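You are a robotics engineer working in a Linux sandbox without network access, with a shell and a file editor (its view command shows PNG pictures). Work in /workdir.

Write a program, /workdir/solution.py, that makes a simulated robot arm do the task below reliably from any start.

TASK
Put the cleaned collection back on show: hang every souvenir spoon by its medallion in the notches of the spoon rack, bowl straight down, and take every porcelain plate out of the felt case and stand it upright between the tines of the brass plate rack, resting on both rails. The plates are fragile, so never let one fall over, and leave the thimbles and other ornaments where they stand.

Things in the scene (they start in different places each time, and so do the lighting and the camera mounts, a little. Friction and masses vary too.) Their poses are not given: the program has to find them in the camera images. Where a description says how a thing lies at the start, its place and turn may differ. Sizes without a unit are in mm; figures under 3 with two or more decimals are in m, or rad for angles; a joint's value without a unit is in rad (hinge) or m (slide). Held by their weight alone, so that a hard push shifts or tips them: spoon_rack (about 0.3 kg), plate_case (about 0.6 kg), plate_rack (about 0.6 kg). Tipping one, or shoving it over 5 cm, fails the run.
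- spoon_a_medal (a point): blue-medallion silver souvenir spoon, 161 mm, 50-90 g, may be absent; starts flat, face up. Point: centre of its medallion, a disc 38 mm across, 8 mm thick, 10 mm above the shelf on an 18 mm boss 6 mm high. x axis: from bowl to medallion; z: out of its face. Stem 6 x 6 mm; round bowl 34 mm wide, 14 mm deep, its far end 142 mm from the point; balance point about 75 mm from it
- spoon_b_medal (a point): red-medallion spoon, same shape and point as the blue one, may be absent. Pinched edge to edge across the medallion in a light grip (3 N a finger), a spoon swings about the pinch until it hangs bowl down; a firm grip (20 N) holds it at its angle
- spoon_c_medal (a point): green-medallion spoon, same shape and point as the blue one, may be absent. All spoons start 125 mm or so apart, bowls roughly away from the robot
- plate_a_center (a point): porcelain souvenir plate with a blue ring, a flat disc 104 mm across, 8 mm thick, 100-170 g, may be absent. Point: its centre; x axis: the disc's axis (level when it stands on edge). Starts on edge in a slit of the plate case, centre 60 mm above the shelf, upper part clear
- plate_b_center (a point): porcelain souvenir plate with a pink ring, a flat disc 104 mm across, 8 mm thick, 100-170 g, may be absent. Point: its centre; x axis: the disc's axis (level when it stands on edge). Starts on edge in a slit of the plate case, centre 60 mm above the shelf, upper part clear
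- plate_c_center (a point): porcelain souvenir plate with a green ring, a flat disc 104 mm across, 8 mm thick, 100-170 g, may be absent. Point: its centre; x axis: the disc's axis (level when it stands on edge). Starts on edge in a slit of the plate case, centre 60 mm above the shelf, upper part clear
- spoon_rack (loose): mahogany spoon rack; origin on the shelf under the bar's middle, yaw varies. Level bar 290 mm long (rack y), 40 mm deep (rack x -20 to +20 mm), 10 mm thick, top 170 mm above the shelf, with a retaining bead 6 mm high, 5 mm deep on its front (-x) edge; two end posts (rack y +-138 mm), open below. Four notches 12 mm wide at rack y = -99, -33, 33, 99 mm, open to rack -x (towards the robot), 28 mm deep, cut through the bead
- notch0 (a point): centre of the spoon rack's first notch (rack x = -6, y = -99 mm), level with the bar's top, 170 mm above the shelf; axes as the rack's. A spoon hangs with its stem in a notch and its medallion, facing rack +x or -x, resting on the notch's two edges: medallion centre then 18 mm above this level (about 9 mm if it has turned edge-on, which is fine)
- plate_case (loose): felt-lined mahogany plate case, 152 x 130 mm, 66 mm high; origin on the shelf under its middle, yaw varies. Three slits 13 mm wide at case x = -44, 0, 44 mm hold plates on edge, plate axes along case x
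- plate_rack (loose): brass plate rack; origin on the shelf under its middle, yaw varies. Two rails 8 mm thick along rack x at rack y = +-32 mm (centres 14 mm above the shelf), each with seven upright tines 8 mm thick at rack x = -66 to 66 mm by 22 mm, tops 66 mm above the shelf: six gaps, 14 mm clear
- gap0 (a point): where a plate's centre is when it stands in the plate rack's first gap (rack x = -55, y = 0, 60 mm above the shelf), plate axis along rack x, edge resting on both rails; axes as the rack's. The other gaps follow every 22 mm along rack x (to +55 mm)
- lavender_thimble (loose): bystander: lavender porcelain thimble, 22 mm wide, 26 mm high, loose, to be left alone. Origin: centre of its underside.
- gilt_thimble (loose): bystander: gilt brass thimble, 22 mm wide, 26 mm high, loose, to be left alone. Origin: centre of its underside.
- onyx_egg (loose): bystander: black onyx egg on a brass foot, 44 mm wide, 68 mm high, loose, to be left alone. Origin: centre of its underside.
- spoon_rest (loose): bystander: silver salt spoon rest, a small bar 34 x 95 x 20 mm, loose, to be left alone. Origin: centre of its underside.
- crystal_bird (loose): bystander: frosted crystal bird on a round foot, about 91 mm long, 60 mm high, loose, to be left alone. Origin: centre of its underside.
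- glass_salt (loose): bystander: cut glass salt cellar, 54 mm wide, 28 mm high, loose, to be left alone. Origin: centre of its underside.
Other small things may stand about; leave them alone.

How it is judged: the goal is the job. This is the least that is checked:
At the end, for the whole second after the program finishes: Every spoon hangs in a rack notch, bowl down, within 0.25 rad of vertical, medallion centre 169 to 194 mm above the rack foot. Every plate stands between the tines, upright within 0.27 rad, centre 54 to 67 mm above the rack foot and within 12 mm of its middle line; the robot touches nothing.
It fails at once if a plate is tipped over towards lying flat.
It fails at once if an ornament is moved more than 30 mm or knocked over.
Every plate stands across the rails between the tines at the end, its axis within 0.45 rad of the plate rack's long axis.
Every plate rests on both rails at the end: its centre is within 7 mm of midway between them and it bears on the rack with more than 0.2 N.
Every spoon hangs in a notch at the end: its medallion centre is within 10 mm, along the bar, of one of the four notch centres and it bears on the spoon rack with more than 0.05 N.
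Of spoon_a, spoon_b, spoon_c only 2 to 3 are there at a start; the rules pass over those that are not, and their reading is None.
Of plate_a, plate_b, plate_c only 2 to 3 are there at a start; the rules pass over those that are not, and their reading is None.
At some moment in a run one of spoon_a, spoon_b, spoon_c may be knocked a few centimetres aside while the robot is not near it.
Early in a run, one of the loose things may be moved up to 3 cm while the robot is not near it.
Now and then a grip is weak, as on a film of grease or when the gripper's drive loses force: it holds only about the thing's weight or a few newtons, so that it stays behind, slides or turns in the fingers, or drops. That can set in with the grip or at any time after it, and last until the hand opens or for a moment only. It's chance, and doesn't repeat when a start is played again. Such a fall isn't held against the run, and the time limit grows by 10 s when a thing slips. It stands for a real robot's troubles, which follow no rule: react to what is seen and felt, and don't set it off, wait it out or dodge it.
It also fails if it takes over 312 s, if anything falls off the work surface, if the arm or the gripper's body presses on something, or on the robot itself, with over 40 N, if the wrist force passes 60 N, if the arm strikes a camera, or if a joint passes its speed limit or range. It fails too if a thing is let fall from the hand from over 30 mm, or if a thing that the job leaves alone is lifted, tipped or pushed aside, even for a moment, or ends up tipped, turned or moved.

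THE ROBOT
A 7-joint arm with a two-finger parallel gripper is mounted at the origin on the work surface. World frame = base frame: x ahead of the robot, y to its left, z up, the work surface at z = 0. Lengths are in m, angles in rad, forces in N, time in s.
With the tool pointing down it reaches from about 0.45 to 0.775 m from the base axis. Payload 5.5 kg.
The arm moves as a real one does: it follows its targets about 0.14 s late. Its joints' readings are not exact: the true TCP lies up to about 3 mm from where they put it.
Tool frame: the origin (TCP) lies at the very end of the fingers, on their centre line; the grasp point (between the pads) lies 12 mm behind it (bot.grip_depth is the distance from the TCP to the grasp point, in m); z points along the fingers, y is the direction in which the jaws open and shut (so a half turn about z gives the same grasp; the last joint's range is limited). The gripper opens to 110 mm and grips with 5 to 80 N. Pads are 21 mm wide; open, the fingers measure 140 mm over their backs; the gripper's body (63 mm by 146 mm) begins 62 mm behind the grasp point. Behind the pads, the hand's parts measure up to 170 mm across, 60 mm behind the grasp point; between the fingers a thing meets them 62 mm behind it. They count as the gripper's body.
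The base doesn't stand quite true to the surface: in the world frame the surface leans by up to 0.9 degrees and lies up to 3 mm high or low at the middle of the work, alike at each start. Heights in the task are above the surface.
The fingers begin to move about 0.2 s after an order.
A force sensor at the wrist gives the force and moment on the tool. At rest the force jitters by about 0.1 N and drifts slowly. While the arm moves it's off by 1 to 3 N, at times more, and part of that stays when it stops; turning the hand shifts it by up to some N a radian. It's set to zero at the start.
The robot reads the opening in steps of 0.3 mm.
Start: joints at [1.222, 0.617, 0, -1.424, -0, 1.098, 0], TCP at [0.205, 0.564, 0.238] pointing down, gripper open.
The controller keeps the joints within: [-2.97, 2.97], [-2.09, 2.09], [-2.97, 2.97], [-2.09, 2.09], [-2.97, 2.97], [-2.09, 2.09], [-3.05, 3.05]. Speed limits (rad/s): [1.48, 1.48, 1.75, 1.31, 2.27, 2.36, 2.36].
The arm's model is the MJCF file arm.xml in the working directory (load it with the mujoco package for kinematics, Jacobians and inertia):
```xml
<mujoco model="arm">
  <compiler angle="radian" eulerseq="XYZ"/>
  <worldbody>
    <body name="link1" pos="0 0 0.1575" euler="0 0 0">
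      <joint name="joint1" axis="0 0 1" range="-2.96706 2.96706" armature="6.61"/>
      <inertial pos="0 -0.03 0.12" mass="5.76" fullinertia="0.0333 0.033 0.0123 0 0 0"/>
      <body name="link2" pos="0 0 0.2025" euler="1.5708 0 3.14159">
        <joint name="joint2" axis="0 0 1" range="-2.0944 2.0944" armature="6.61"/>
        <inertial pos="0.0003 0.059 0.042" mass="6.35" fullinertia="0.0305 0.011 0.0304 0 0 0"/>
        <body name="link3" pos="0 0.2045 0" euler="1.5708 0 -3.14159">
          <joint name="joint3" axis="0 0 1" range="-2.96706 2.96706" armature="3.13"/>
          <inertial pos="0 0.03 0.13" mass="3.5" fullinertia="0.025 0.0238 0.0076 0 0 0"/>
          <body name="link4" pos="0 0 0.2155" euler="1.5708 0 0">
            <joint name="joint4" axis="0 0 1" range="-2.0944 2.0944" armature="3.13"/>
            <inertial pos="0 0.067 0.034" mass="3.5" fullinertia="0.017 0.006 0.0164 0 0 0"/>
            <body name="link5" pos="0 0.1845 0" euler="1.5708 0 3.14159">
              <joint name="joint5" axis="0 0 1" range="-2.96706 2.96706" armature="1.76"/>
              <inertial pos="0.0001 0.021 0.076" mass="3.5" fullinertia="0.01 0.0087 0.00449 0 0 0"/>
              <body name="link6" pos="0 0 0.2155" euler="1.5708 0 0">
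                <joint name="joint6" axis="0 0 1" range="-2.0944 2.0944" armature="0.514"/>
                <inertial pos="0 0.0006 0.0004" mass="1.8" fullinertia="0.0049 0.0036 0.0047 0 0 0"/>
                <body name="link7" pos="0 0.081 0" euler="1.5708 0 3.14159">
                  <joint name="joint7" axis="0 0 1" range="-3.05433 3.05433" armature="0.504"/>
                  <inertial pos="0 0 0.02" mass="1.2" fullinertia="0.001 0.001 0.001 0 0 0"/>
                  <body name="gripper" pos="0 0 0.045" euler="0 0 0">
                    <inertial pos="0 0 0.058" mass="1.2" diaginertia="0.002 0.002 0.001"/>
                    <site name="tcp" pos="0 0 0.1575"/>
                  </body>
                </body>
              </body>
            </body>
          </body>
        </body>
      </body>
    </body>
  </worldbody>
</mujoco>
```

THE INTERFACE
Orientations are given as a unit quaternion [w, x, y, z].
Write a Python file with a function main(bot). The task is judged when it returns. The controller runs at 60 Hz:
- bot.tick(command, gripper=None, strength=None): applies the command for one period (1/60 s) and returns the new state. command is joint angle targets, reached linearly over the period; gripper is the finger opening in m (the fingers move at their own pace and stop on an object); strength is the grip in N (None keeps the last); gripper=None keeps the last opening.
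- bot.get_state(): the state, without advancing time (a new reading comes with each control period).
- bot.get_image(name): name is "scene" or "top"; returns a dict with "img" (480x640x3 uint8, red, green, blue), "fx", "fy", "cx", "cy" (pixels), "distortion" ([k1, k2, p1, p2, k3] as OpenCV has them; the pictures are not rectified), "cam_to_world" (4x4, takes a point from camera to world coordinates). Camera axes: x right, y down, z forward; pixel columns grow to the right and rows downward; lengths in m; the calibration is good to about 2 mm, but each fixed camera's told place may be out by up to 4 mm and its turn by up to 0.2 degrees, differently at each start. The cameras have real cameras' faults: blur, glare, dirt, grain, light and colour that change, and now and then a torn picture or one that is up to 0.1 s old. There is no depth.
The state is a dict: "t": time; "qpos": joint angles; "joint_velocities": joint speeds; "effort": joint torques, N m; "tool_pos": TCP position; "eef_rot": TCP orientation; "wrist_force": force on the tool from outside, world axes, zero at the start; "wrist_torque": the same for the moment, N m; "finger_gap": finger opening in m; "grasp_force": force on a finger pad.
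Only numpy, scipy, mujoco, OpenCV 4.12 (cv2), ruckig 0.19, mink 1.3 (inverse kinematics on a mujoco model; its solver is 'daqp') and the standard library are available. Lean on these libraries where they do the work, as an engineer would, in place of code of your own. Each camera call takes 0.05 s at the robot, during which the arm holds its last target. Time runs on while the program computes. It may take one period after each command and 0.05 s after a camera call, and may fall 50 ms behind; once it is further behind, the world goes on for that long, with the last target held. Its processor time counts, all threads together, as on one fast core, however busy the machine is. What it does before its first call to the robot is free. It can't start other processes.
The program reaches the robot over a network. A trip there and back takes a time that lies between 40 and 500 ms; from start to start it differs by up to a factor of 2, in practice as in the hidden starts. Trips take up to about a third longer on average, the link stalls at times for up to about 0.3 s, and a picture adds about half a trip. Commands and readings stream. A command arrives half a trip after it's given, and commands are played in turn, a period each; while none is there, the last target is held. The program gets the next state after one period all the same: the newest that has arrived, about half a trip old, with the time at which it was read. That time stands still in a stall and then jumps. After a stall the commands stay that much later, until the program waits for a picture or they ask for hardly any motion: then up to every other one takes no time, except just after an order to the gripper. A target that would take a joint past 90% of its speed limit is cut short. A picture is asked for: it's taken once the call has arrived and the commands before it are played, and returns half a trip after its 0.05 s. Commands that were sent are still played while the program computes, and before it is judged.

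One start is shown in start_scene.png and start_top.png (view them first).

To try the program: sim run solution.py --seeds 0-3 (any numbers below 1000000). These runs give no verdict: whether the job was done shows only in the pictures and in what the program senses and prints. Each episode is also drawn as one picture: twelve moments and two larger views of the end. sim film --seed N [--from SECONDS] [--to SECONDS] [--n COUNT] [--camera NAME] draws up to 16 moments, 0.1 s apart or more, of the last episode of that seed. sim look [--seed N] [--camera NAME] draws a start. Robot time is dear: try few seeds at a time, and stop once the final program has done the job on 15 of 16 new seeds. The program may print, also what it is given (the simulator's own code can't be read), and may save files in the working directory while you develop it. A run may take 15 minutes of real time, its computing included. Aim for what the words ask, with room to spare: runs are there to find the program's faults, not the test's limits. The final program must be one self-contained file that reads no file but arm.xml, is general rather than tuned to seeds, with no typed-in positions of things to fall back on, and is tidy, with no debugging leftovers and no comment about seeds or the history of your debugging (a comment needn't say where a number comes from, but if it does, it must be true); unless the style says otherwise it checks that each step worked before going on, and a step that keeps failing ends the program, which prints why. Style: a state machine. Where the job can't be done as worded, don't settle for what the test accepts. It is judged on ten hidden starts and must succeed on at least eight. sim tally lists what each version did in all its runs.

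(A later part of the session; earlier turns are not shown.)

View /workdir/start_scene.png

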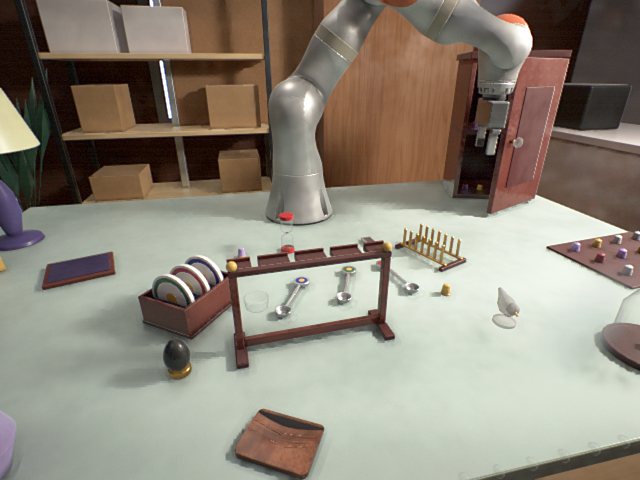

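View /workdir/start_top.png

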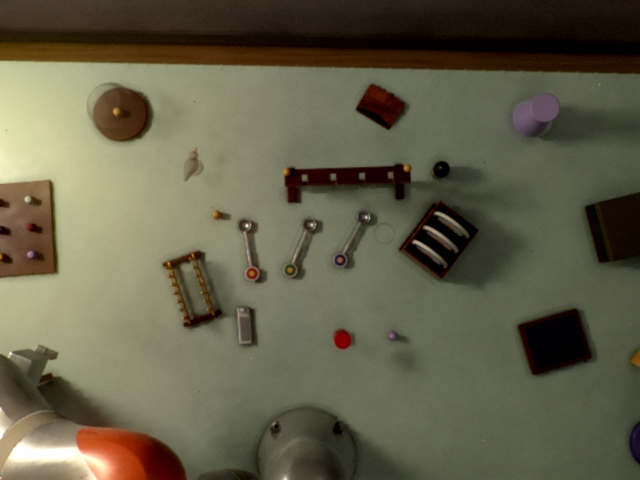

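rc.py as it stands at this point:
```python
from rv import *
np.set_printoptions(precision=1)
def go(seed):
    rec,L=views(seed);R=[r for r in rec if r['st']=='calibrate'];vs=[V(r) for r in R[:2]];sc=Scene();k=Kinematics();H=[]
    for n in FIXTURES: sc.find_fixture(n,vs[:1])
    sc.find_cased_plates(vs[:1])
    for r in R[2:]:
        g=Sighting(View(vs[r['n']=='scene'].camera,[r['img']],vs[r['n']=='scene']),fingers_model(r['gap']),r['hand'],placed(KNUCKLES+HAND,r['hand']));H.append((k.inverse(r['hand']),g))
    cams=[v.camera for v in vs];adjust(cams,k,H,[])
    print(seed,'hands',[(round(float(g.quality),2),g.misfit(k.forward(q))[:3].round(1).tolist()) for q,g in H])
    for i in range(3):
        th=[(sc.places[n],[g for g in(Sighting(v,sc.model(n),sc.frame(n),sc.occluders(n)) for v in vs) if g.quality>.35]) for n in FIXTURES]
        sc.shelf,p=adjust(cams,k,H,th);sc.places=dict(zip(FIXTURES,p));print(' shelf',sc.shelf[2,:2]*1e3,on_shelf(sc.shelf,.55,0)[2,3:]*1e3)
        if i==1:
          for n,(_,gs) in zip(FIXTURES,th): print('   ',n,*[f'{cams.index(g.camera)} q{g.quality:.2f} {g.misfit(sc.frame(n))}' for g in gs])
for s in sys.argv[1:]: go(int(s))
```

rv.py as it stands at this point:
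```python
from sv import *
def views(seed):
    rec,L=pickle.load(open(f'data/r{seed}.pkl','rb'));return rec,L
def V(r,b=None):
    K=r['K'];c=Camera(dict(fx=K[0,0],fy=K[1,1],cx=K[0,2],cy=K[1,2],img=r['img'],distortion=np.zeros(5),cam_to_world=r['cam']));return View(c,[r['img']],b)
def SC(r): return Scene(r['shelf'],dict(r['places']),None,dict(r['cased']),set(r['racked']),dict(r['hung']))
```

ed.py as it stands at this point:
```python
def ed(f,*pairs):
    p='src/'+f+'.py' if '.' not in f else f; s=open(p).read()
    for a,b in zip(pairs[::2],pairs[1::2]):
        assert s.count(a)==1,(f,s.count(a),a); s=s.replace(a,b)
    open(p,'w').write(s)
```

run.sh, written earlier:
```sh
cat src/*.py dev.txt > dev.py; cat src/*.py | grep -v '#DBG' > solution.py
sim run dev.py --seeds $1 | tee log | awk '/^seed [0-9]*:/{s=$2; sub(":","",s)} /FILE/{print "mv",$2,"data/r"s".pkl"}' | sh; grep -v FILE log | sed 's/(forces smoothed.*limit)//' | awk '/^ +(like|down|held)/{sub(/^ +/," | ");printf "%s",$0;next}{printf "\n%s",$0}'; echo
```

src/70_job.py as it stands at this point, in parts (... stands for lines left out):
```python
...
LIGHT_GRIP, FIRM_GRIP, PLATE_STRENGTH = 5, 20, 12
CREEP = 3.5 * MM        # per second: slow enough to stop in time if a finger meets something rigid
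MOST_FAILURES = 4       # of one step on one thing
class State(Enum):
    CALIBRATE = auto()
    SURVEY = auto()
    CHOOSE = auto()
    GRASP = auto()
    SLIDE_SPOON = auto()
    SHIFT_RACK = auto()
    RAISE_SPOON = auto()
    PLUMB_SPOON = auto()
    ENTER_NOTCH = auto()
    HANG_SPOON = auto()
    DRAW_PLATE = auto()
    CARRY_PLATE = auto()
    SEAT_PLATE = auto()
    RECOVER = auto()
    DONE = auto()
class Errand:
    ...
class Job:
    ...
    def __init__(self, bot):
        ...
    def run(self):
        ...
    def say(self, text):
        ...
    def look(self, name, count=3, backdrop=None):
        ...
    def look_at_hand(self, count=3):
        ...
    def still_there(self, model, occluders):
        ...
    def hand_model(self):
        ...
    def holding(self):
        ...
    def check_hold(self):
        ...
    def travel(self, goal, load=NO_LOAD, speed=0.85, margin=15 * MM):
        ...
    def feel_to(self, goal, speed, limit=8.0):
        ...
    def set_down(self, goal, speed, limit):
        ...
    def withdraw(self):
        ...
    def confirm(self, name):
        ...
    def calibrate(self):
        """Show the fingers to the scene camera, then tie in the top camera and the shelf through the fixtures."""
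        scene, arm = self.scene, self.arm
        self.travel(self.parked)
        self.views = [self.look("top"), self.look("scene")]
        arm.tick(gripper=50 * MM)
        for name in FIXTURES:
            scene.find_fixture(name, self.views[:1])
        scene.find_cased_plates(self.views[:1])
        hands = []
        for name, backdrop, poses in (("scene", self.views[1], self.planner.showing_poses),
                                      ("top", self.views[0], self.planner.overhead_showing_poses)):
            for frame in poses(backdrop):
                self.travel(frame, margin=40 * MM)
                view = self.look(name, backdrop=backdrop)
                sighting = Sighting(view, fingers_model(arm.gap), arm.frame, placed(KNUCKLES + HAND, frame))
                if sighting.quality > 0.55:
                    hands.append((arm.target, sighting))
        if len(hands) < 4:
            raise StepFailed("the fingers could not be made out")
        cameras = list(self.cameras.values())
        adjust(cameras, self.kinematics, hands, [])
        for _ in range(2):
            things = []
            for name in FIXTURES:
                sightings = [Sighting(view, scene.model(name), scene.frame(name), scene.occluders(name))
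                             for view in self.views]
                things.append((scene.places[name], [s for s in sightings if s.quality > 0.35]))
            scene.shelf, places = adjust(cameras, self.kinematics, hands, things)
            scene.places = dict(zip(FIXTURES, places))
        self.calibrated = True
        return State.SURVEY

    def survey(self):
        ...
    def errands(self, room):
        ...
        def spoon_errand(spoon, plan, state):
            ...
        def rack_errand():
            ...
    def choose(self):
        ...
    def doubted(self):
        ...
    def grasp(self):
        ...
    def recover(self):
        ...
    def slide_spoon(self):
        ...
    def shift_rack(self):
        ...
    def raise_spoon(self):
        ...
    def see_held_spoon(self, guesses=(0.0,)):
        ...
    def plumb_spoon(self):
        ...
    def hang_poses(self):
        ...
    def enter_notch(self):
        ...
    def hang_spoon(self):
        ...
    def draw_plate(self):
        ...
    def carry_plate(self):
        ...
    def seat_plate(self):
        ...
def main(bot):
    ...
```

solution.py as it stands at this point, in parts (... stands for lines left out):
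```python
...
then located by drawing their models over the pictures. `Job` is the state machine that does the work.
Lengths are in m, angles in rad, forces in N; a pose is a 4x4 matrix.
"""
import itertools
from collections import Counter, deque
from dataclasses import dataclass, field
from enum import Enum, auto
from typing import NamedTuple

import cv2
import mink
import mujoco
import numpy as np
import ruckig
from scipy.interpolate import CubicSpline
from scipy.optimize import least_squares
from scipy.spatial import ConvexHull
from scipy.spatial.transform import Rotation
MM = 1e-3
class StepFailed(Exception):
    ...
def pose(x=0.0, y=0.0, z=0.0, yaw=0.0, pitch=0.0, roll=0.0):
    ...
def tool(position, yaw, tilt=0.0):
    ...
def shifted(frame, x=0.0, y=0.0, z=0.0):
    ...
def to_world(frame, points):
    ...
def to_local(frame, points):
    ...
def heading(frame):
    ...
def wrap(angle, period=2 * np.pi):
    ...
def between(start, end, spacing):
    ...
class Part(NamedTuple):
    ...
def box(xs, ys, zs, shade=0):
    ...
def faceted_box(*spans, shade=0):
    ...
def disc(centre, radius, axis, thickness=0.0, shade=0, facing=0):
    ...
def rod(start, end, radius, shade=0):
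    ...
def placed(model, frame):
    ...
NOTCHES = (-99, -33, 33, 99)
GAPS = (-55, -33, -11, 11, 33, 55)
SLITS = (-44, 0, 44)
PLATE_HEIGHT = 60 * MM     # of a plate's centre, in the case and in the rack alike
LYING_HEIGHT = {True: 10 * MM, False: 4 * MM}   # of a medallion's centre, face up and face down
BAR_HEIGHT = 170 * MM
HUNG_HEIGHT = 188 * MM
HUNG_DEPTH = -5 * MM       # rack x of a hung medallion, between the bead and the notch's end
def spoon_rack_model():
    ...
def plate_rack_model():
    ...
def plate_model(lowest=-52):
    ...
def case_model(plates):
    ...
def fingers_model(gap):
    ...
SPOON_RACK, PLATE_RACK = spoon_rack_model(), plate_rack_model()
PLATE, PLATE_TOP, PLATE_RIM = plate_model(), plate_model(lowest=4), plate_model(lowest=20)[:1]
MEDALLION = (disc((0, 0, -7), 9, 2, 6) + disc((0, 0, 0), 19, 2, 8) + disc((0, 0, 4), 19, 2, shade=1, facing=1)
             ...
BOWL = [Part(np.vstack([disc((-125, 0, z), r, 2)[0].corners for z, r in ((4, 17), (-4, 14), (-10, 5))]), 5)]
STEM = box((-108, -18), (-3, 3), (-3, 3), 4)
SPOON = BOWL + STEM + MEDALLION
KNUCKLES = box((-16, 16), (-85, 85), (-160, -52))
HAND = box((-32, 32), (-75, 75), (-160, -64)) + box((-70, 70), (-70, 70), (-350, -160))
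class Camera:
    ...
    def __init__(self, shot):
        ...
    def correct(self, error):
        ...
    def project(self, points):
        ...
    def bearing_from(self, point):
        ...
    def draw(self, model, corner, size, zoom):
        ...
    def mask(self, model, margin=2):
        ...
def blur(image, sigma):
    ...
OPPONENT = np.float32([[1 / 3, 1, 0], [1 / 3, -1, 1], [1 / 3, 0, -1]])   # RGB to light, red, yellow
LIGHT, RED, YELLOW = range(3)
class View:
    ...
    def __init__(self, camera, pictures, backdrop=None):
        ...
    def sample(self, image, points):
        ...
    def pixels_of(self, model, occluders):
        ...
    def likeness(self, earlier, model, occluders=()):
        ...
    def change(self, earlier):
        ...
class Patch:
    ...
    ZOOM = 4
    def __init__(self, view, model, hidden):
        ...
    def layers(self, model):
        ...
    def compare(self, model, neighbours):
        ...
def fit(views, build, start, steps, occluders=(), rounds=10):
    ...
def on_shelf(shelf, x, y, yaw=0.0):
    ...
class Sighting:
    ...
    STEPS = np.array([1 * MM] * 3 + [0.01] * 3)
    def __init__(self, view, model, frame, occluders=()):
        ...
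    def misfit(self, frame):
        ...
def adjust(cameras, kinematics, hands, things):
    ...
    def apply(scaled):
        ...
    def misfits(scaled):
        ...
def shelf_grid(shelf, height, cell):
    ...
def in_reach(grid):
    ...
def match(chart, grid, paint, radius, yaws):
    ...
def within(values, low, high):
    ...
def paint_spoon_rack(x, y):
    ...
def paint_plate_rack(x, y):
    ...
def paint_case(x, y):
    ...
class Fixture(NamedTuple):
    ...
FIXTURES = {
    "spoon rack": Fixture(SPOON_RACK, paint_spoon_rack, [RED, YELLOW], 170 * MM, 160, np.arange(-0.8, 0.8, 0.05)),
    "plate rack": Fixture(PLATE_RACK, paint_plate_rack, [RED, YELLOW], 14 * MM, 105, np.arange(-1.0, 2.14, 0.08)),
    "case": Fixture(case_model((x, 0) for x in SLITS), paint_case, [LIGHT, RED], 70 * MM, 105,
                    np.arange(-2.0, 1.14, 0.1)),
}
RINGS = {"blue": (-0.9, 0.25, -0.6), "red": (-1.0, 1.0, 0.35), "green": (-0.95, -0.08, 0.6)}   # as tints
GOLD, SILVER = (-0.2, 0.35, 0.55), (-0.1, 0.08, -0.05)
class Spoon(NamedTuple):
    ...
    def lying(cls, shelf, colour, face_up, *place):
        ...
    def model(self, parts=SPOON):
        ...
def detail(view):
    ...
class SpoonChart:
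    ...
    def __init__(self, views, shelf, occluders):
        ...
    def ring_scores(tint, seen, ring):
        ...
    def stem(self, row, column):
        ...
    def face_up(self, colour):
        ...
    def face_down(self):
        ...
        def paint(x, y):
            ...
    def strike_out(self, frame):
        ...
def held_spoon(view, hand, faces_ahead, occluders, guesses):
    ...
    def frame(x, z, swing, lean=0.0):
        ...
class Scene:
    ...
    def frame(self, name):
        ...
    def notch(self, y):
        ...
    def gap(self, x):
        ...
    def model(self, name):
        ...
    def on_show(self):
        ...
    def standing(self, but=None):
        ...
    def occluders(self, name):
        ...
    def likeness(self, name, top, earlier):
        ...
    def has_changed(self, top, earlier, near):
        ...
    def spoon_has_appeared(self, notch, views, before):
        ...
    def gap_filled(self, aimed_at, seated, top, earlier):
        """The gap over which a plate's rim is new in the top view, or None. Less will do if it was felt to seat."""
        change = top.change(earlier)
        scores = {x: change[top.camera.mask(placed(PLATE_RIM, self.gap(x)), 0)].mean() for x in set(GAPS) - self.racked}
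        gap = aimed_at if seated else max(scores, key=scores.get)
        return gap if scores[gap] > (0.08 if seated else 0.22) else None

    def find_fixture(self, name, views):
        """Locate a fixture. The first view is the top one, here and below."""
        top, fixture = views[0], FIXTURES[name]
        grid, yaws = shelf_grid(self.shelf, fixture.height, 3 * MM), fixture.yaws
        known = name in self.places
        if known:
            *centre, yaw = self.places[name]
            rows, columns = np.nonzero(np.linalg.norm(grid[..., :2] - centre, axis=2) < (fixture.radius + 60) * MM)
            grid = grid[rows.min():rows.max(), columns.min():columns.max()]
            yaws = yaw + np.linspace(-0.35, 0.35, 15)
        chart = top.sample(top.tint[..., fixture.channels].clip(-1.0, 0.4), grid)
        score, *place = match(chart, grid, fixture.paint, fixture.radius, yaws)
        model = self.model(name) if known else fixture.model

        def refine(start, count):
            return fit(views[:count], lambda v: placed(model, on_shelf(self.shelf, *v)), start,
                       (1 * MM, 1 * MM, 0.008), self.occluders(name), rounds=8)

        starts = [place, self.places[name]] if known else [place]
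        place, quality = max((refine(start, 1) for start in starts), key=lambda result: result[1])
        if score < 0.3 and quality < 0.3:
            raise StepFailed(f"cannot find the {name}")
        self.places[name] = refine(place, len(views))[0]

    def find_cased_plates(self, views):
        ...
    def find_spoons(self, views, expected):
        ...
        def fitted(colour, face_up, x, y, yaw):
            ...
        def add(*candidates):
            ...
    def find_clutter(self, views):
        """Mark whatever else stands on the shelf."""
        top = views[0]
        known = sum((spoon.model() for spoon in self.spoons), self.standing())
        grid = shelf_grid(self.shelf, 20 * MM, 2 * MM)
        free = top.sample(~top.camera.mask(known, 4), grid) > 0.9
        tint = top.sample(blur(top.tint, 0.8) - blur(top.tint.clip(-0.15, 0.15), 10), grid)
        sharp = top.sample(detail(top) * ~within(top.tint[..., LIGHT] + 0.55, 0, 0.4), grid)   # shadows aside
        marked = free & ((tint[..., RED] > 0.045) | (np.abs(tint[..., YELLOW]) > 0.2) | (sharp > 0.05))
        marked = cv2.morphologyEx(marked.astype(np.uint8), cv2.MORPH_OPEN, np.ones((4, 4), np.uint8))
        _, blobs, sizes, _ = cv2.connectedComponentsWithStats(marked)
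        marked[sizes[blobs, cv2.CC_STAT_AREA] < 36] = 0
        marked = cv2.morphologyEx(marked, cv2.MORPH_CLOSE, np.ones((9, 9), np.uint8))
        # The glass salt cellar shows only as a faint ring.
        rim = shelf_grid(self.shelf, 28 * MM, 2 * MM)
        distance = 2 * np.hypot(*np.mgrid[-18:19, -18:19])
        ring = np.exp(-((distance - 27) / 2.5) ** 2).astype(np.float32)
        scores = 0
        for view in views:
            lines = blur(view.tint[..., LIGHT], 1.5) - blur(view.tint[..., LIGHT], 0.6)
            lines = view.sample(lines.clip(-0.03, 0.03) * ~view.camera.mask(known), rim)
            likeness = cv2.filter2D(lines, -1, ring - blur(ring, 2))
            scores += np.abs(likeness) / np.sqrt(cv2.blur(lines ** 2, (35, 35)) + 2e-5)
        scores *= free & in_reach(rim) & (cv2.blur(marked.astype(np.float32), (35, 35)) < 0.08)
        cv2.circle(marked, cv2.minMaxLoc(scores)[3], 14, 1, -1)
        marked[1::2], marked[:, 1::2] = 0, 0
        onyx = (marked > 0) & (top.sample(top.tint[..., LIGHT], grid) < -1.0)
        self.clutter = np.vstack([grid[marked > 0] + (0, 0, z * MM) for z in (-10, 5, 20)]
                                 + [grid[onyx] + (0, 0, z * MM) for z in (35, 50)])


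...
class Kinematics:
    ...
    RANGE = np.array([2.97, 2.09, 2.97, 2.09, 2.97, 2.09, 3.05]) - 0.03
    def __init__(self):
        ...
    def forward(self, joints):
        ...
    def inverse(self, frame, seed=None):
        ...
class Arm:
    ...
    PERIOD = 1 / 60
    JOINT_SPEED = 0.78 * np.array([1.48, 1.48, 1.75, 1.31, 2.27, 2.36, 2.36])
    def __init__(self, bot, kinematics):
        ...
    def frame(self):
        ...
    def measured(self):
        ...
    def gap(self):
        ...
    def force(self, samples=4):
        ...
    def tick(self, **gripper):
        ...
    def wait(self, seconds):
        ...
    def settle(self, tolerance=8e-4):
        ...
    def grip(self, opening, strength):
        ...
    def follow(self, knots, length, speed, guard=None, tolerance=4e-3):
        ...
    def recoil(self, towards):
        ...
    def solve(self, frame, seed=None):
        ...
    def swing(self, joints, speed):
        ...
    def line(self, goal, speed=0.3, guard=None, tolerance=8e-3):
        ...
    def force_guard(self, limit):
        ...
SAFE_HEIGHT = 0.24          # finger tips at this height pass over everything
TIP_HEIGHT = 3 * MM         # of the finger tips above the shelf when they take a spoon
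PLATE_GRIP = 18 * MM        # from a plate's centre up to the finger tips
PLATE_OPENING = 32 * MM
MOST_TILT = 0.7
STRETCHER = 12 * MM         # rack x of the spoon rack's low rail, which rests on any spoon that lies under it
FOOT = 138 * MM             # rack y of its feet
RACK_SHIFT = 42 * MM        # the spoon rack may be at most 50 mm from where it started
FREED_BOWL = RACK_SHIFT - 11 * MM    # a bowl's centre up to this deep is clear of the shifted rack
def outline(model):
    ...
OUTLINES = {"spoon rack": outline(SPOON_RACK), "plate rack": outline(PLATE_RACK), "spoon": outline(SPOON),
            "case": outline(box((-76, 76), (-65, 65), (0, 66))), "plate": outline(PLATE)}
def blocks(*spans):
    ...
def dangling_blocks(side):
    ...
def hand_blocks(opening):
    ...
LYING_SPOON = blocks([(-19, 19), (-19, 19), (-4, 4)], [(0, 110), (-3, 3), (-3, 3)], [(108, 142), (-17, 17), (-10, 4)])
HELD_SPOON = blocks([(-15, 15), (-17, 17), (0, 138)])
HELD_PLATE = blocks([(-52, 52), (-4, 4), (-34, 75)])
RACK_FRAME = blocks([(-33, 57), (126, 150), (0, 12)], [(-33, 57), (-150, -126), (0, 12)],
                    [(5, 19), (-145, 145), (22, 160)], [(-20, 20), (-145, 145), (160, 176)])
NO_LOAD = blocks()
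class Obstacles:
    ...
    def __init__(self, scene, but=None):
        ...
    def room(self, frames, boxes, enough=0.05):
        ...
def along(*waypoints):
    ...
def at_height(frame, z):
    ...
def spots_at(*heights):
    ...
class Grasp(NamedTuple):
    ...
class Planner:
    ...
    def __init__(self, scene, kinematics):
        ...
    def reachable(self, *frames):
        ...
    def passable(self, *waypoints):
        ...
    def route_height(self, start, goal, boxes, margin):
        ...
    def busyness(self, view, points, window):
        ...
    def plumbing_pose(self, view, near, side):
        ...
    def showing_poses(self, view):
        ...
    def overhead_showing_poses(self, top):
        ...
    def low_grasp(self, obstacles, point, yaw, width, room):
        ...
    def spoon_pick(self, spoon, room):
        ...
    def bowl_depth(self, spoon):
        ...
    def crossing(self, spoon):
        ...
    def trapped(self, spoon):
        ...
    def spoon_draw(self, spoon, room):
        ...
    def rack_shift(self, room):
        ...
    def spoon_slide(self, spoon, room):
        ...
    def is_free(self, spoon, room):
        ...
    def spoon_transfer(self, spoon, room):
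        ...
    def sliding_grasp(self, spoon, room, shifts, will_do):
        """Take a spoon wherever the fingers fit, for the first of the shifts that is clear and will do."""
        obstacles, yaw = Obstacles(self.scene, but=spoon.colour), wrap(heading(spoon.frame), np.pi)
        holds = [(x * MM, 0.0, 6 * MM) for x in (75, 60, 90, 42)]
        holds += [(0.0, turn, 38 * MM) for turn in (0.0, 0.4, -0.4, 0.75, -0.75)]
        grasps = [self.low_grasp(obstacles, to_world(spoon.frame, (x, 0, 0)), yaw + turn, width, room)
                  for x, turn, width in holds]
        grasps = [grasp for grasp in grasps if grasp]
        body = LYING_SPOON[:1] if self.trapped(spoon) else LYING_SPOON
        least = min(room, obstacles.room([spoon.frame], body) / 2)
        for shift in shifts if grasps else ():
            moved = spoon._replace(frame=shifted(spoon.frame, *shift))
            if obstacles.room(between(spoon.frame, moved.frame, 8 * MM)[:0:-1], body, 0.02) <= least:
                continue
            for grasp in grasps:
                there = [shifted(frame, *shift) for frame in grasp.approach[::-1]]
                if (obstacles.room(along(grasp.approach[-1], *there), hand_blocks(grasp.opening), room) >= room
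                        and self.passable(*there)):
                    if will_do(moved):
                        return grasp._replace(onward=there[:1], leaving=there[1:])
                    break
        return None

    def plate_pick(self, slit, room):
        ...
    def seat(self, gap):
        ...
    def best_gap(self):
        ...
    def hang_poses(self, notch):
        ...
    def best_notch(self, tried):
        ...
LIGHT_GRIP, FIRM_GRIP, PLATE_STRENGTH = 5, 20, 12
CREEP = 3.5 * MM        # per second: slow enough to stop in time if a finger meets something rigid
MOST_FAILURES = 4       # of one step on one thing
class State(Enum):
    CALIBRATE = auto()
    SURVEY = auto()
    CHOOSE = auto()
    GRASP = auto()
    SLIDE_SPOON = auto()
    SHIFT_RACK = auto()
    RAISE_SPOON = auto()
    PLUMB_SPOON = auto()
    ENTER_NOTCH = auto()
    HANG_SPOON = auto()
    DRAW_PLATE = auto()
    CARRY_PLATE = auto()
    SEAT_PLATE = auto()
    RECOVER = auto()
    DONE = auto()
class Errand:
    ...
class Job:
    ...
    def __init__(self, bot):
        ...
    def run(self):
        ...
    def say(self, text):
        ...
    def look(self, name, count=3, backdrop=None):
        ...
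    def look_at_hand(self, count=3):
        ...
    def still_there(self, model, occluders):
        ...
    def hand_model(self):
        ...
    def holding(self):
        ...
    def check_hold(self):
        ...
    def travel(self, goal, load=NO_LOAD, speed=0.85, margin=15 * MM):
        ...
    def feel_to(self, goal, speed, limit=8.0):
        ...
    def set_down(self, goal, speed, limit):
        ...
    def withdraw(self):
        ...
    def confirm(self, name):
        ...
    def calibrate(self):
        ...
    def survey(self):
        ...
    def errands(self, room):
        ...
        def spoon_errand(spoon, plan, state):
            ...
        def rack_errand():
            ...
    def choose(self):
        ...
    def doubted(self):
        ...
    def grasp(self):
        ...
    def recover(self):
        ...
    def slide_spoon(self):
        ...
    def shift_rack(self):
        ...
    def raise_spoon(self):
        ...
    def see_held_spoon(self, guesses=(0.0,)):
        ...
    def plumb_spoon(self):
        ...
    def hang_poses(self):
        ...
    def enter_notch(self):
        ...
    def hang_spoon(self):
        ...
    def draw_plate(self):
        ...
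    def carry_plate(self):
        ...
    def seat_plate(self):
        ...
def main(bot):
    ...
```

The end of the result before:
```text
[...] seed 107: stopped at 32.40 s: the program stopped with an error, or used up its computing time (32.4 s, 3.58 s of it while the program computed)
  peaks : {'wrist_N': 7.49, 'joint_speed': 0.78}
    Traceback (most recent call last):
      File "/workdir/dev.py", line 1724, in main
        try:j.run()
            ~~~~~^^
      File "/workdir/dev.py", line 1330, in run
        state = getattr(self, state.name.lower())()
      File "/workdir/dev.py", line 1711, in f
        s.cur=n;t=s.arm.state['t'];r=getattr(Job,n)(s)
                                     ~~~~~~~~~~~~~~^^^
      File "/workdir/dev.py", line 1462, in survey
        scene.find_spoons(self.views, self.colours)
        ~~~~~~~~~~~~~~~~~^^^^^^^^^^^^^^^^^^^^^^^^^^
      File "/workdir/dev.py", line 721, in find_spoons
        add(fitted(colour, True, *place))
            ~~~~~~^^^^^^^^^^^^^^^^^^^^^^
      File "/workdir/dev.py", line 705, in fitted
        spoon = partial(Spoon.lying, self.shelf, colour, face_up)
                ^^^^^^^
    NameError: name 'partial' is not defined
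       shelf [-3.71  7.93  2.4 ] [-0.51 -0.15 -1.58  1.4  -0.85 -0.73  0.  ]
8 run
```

```bash
cd /workdir; export OMP_NUM_THREADS=1 OPENBLAS_NUM_THREADS=1; grep -q functools src/00_head.py || sed -i 's/^from typing/from functools import partial\n&/' src/00_head.py
cat > lint.py <<'E'
import ast,builtins,sys,re
s=open('solution.py').read();t=ast.parse(s);d=set(dir(builtins));u=set();defs=set()
for n in ast.walk(t):
    if isinstance(n,ast.Name):(u if isinstance(n.ctx,ast.Load) else defs).add(n.id)
    elif isinstance(n,(ast.FunctionDef,ast.ClassDef)):defs.add(n.name)
    elif isinstance(n,ast.arg):defs.add(n.arg)
    elif isinstance(n,ast.alias):defs.add(n.asname or n.name)
A={n.attr for n in ast.walk(t) if isinstance(n,ast.Attribute)}
print('undefined',u-d-defs,'unused',{x for x in defs-u-A if x.upper() not in A},'long',[i+1 for i,l in enumerate(s.split('\n')) if len(l)>120]);sys.exit(bool(u-d-defs))
E
grep -q lint run.sh || sed -i '1a python lint.py || exit' run.sh
python rc.py 102 105 103; python - <<'E'
from rv import *
rec,L=views(43);i=[i for i,r in enumerate(rec) if r['st']=='survey'][::2][4];vs=[V(r) for r in rec[i:i+2]];sc=SC(rec[i+2]);sc.find_spoons(vs,set());sc.find_clutter(vs)
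t=time.time();g=Planner(sc,Kinematics()).spoon_slide(sc.spoons[0],.004);print(time.time()-t,[f[:3,3] for f in g.onward])
E
```

```text
102 hands [(0.93, [0.0, 0.2, 0.4]), (0.95, [-0.8, 0.2, 0.3]), (0.96, [-0.2, 0.4, -0.1]), (0.93, [0.2, -0.5, 0.3]), (0.96, [-0.3, 0.3, -1.1]), (0.93, [-0.1, -0.5, 0.0]), (0.86, [-0.5, 0.6, 0.2]), (0.91, [0.1, -0.5, -0.8]), (0.97, [-0.9, 0.4, 0.2])]
 shelf [-0.5  9.9] [0.8]
 shelf [-0.1 10.7] [0.7]
    spoon rack 0 q0.88 [-0.  -0.5  0.3  0.1  0.   1.3] 1 q0.82 [ 0.1  0.2  1.3 -0.1  0.6  0.9]
    plate rack 0 q0.55 [ 0.1  0.7  0.2 -0.5 -1.   0.9] 1 q0.77 [ 0.  -0.8 -0.5  0.4 -0.1  1.2]
    case 0 q0.88 [ 0.3 -0.1 -0.5 -0.3 -0.2 -0.5] 1 q0.82 [ 0.4 -0.7  0.1  0.4  0.  -1.5]
 shelf [-0.2 10.8] [0.6]
105 hands [(0.93, [-0.6, -0.1, 0.2]), (0.94, [-0.9, 0.1, -0.5]), (0.97, [-0.1, -0.3, 0.3]), (0.88, [-0.1, 0.4, 1.0]), (0.94, [-0.1, 0.4, -0.3]), (0.92, [-1.2, -0.3, -0.1]), (0.85, [1.0, 0.4, -0.7]), (0.46, [0.5, -3.4, -1.3]), (0.56, [0.0, -0.2, 1.4])]
 shelf [5.  6.5] [0.6]
 shelf [5.8 7.4] [0.7]
    spoon rack 0 q0.90 [-1.  -0.4 -8.1  0.3 -1.   1. ] 1 q0.75 [ 1.1  8.7 -1.4 -0.3  1.7 -0.4]
    plate rack 0 q0.60 [ 2.2 -1.9 15.3  0.7  2.3 -1.5] 1 q0.58 [-1.4 -5.7  0.4 -1.  -3.5 -0.3]
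    case 0 q0.88 [ 0.6 -0.   0.   0.  -0.2 -1.2] 1 q0.69 [ 0.6 -0.5  0.6 -0.  -1.6 -1.3]
 shelf [4.8 7.5] [0.9]
103 hands [(0.93, [-0.7, -0.3, 0.2]), (0.95, [-0.5, 0.6, 0.3]), (0.95, [-0.5, 0.0, 0.5]), (0.93, [-0.1, 0.1, -1.0]), (0.94, [-0.6, -0.3, 0.2]), (0.89, [-0.8, 0.0, -0.6]), (0.88, [-0.1, 0.4, 0.6]), (0.95, [-1.1, -1.2, -1.4]), (0.93, [0.3, 1.0, 0.9])]
 shelf [-7.3 -0.3] [2.]
 shelf [-5.9  7.9] [0.1]
    spoon rack 0 q0.83 [-0.2  0.9  0.8  0.2  0.   1.8] 1 q0.79 [ 0.1 -0.5  0.9 -0.2  1.2  1. ]
    plate rack 0 q0.61 [ 0.   0.3 -0.3  0.  -2.  -0.3] 1 q0.78 [ 1.1  0.3 -0.6 -0.2 -0.5  0.2]
    case 0 q0.87 [ 0.5 -0.2 -0.  -0.7  0.  -0.3] 1 q0.85 [ 0.4 -0.2  0.1  0.7  0.3 -1.6]
 shelf [-3.6  8.1] [0.1]
0.7122361660003662 [array([0.618, 0.246, 0.026]), array([0.618, 0.246, 0.24 ]), array([0.705, 0.344, 0.242]), array([0.705, 0.344, 0.028]), array([0.705, 0.344, 0.008])]
```

```bash
cd /workdir; export OMP_NUM_THREADS=1 OPENBLAS_NUM_THREADS=1; python - <<'E'
from rv import *
for s in list(range(100,108))+[1,5,8,33,43,23]:
  rec,L=views(s);o=[]
  for n in('top','scene'):
    R=[r for r in rec if r['n']==n][:11];hp=lambda r:(lambda g:blur(g,1)-blur(g,4))(np.log(r['img'].mean(2)+12));a=hp(R[0])
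    o.append([np.hypot(*cv2.phaseCorrelate(a,hp(r),cv2.createHanningWindow((640,480),6))[0]).round(1) for r in R[1:]])
  print(s,*map(np.array,o))
rec,L=views(105);R=[r for r in rec if r['n']=='top']+[rec[1]]
cv2.imwrite('pics/b.png',np.vstack([np.hstack([r['img'] for r in R[i:i+3]]) for i in(0,3)])[...,::-1])
E
```

View /workdir/pics/b.png

```text
100 [0.  0.  0.1 0. ] [0.  0.1 0.1 0.  0.1 0.1 0. ]
101 [0.  0.1 0.1 0. ] [0.1 0.1 0.  0.  0.  0.1 0. ]
102 [0.  0.  0.1 0. ] [0.1 0.1 0.  0.1 0.1 0.  0. ]
103 [0.  0.1 0.1 0.1] [0.1 0.1 0.1 0.1 0.1 0.1 0. ]
104 [0.  0.  0.1 0. ] [0.  0.  0.1 0.  0.  0.  0. ]
105 [0.  0.  0.1 0. ] [0.1 0.  0.  0.  0.  0.  0. ]
106 [0.  0.  0.1 0. ] [0.1 0.  0.  0.  0.1 0.1 0. ]
107 [0.1 0.  0.1 0. ] [0.  0.  0.  0.1 0.  0.  0. ]
1 [0.1 0.1 0.  0.  0.  0.2 0.5 6.9 0.1 0.5] [0.1 0.  0.1 0.  0.  0.  0.  0.1 0.3 0.3]
5 [0.  0.  0.  0.  0.  0.  0.  0.  0.1 0. ] [0.1 0.  0.  0.  0.1 0.1 0.  0.1 0.1 0. ]
8 [0.  0.1 0.  0.  0.1 0.2 0.4 0.4 0.5 0.2] [0.1 0.1 0.1 0.1 0.1 0.1 0.  0.1 0.4 0.5]
33 [0.  0.1 0.1 0.  0.  0.1 0.1 0.2 0.4 0.9] [0.1 0.  0.  0.  0.1 0.1 0.  0.  0.8 1. ]
43 [0.  0.1 0.  0.  0.  0.  0.4 0.1 0.1 0.1] [0.  0.  0.  0.  0.1 0.  0.  0.1 0.6 0.7]
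23 [0.  0.  0.  0.  0.1 0.1 0.2 0.2 0.2 0.2] [0.  0.  0.  0.1 0.  0.1 0.  0.1 0.1 0.1]
```

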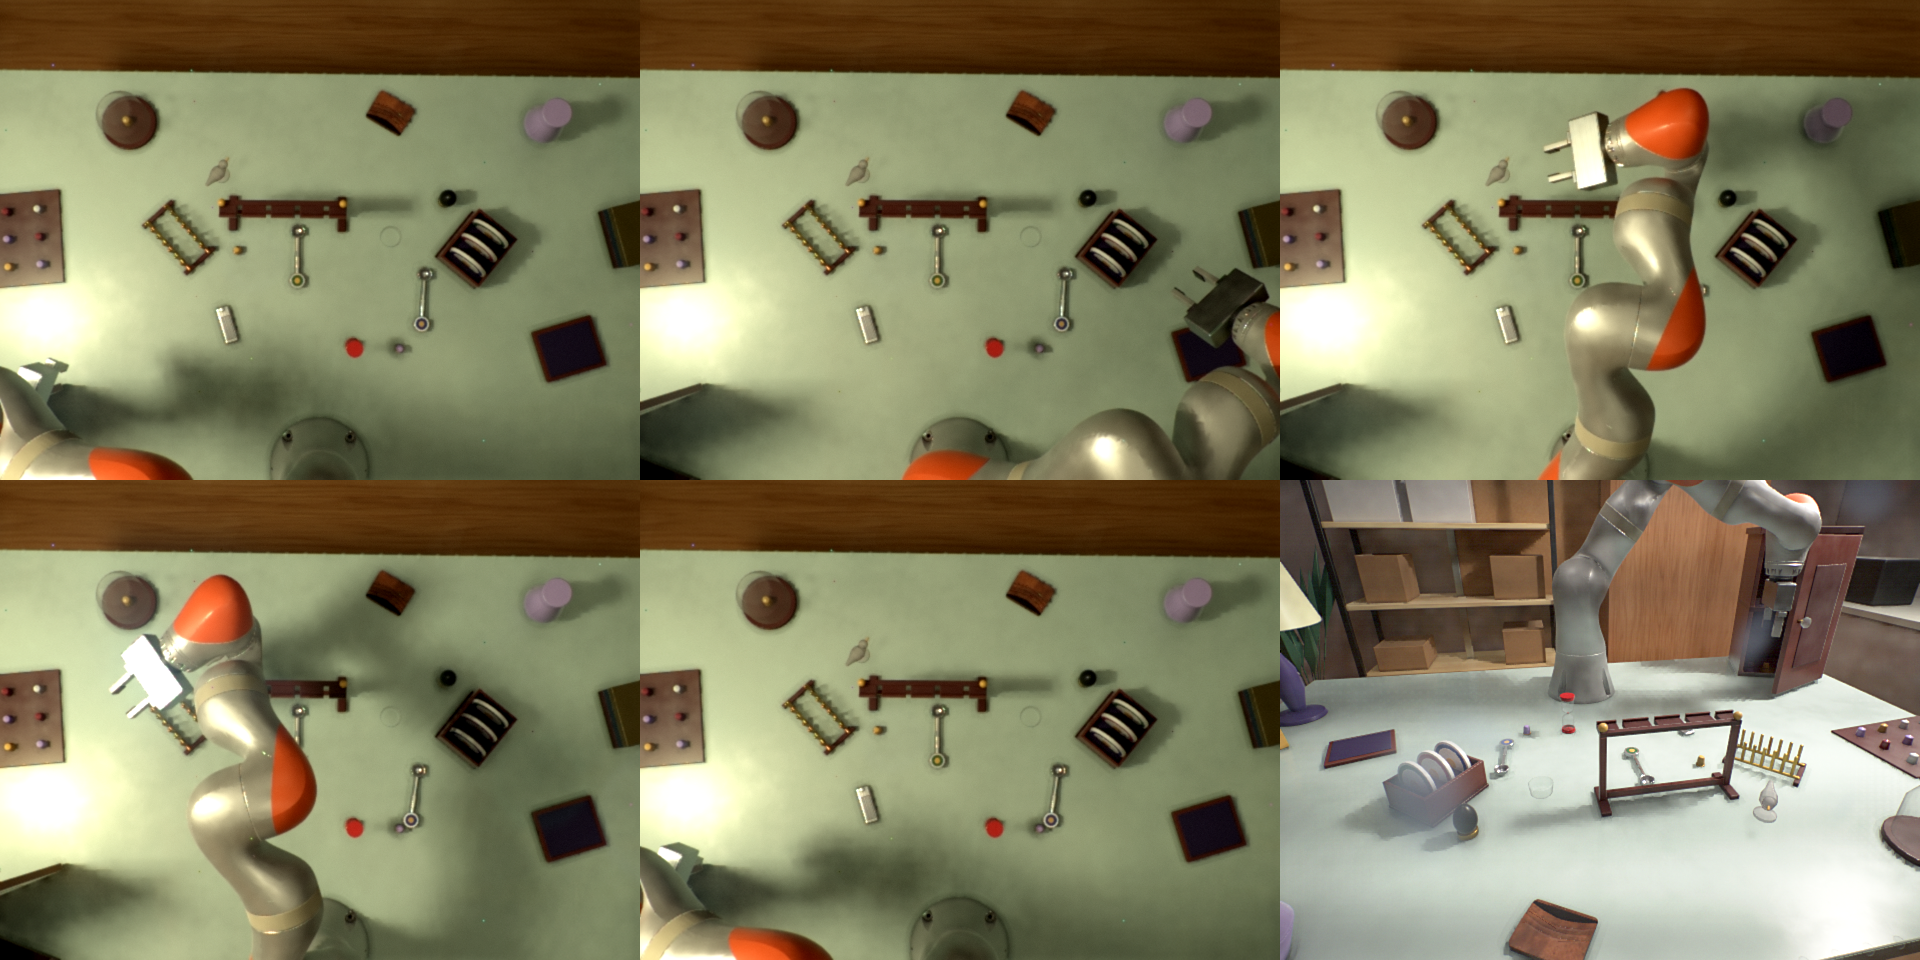

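```bash
cd /workdir; export OMP_NUM_THREADS=1 OPENBLAS_NUM_THREADS=1; python - <<'E'
from ed import ed
s=open('src/70_job.py').read()
a=s.index("        hands = []\n");b=s.index("        self.calibrated = True")
s=s[:a]+'''        shown = {"scene": [], "top": []}
        for name, backdrop, poses in (("scene", self.views[1], self.planner.showing_poses),
                                      ("top", self.views[0], self.planner.overhead_showing_poses)):
            for frame in poses(backdrop):
                self.travel(frame, margin=40 * MM)
                shown[name].append((self.look(name, backdrop=backdrop), arm.target, arm.gap))
        scene.calibrate(self.views, self.kinematics, shown)
'''+s[b:]
open('src/70_job.py','w').write(s)
ed('70_job','Show the fingers to the scene camera, then tie in the top camera and the shelf through the fixtures.','Find the fixtures roughly, and show the fingers to each camera near them.')
ed('40_survey','    def find_fixture','''    def calibrate(self, views, kinematics, shown):
        """Adjust everything to the fixtures and to the (view, joints, opening) of the fingers shown to each camera.

        The fingers are faint from above, so they are sought there only once the rest is nearly right.
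        """
        def sight_fingers(name):
            for view, joints, opening in shown[name]:
                hand = kinematics.forward(joints)
                sighting = Sighting(view, fingers_model(opening), hand, placed(KNUCKLES + HAND, hand))
                if sighting.quality > 0.65:
                    yield joints, sighting

        def sight_fixture(name):
            sightings = [Sighting(view, self.model(name), self.frame(name), self.occluders(name)) for view in views]
            return self.places[name], [sighting for sighting in sightings if sighting.quality > 0.35]

        def refine():
            self.shelf, places = adjust(cameras, kinematics, hands, [sight_fixture(name) for name in FIXTURES])
            self.places = dict(zip(FIXTURES, places))

        cameras, hands = [view.camera for view in views], list(sight_fingers("scene"))
        if len(hands) < 3:
            raise StepFailed("the fingers could not be made out")
        adjust(cameras, kinematics, hands, [])
        refine()
        hands += sight_fingers("top")
        refine()
        hands = [(joints, sighting) for joints, sighting in hands
                 if np.linalg.norm(sighting.misfit(kinematics.forward(joints))[:3]) < 4]
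        refine()
        self.dbg['hands'] = len(hands)  #DBG

    def find_fixture''','''        # The glass salt''','''        fringe = ~free & (top.sample(top.camera.mask(known, 1), grid) < 0.1)
        marked |= cv2.dilate(marked, np.ones((7, 7), np.uint8)) & fringe
        # The glass salt''')
ed('60_plan','least = min(room, obstacles.room([spoon.frame], body) / 2)','least = np.clip(obstacles.room([spoon.frame], body) - 1 * MM, 0, 3 * room)')
E
cat > rc.py <<'E'
from rv import *
np.set_printoptions(precision=1)
def go(seed):
    rec,L=views(seed);R=[r for r in rec if r['st']=='calibrate'];vs=[V(r) for r in R[:2]];sc=Scene();k=Kinematics();H={'top':[],'scene':[]}
    for n in FIXTURES: sc.find_fixture(n,vs[:1])
    sc.find_cased_plates(vs[:1])
    for r in R[2:]:
        b=vs[r['n']=='scene'];H[r['n']].append((View(b.camera,[r['img']],b),k.inverse(r['hand']),r['gap']))
    t=time.time();sc.calibrate(vs,k,H);t=time.time()-t
    m=[np.linalg.norm(g.misfit(sc.frame(n))[:3]) if g.quality else -1 for n in FIXTURES for g in(Sighting(v,sc.model(n),sc.frame(n),sc.occluders(n)) for v in vs)]
    sc.find_spoons(vs,set());sc.find_clutter(vs)
    print(seed,'%.1fs'%t,sc.dbg['hands'],sc.shelf[2,:2]*1e3,on_shelf(sc.shelf,.48,0)[2,3:]*1e3,np.array(m))
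from multiprocessing import Pool
Pool(4).map(go,map(int,sys.argv[1:]))
E
python rc.py 100 101 102 103 104 105 106 107 1 5 8 33 43
cat > show.sh <<'E'
grep -vE "hangs in|stands in|shelf \[" out | sed -E 's/\[\[[^A-Z(]*\]\] //; s/\[ *[-0-9. ]{25,}\] //; s/[{}'"'"']//g'
E
```

```text
102 3.3s 9 [-0.5 10.9] [0.7] [0.8 1.2 0.5 1.1 0.7 1. ]
106 3.3s 9 [-5.2  6.5] [0.7] [1.2 0.8 0.6 0.7 0.8 0.9]
8 3.1s 9 [-0.   7.1] [0.4] [0.7 0.8 0.9 2.1 0.5 0.6]
103 3.6s 9 [-4.3  7.4] [0.4] [1.  1.2 1.  1.2 0.3 0.8]
107 3.4s 8 [-4.7  8.5] [0.7] [0.8 1.3 0.9 1.7 0.6 1.1]
33 3.1s 9 [1.5 6.6] [0.7] [0.7 0.6 1.1 1.1 0.3 0.7]
101 3.4s 9 [-2.6  9.6] [0.6] [1.1 1.5 0.3 0.8 0.6 0.9]
105 3.3s 9 [ 0.6 11.1] [0.1] [0.4 0.8 0.3 1.2 0.3 0.7]
5 4.5s 9 [-8.2  8.1] [0.5] [1.5 1.  1.5 2.  0.3 0.4]
100 2.8s 9 [-3.6  7.9] [0.7] [0.5 0.3 0.7 1.  0.9 0.3]
104 3.7s 9 [-3.3  7.5] [0.3] [0.6 1.  0.9 1.2 0.8 1.2]
1 3.4s 9 [-3.3  7.5] [0.1] [1.1 1.4 0.3 0.9 0.3 1.2]
43 3.5s 9 [-1.1  9.4] [1.4] [0.6 0.7 0.6 0.8 0.6 0.7]
```

```bash
cd /workdir; sh run.sh 100,101,105,43 > out; sh show.sh
```

```text
undefined failure unused __init__, _, main long [1141, 1207]
```

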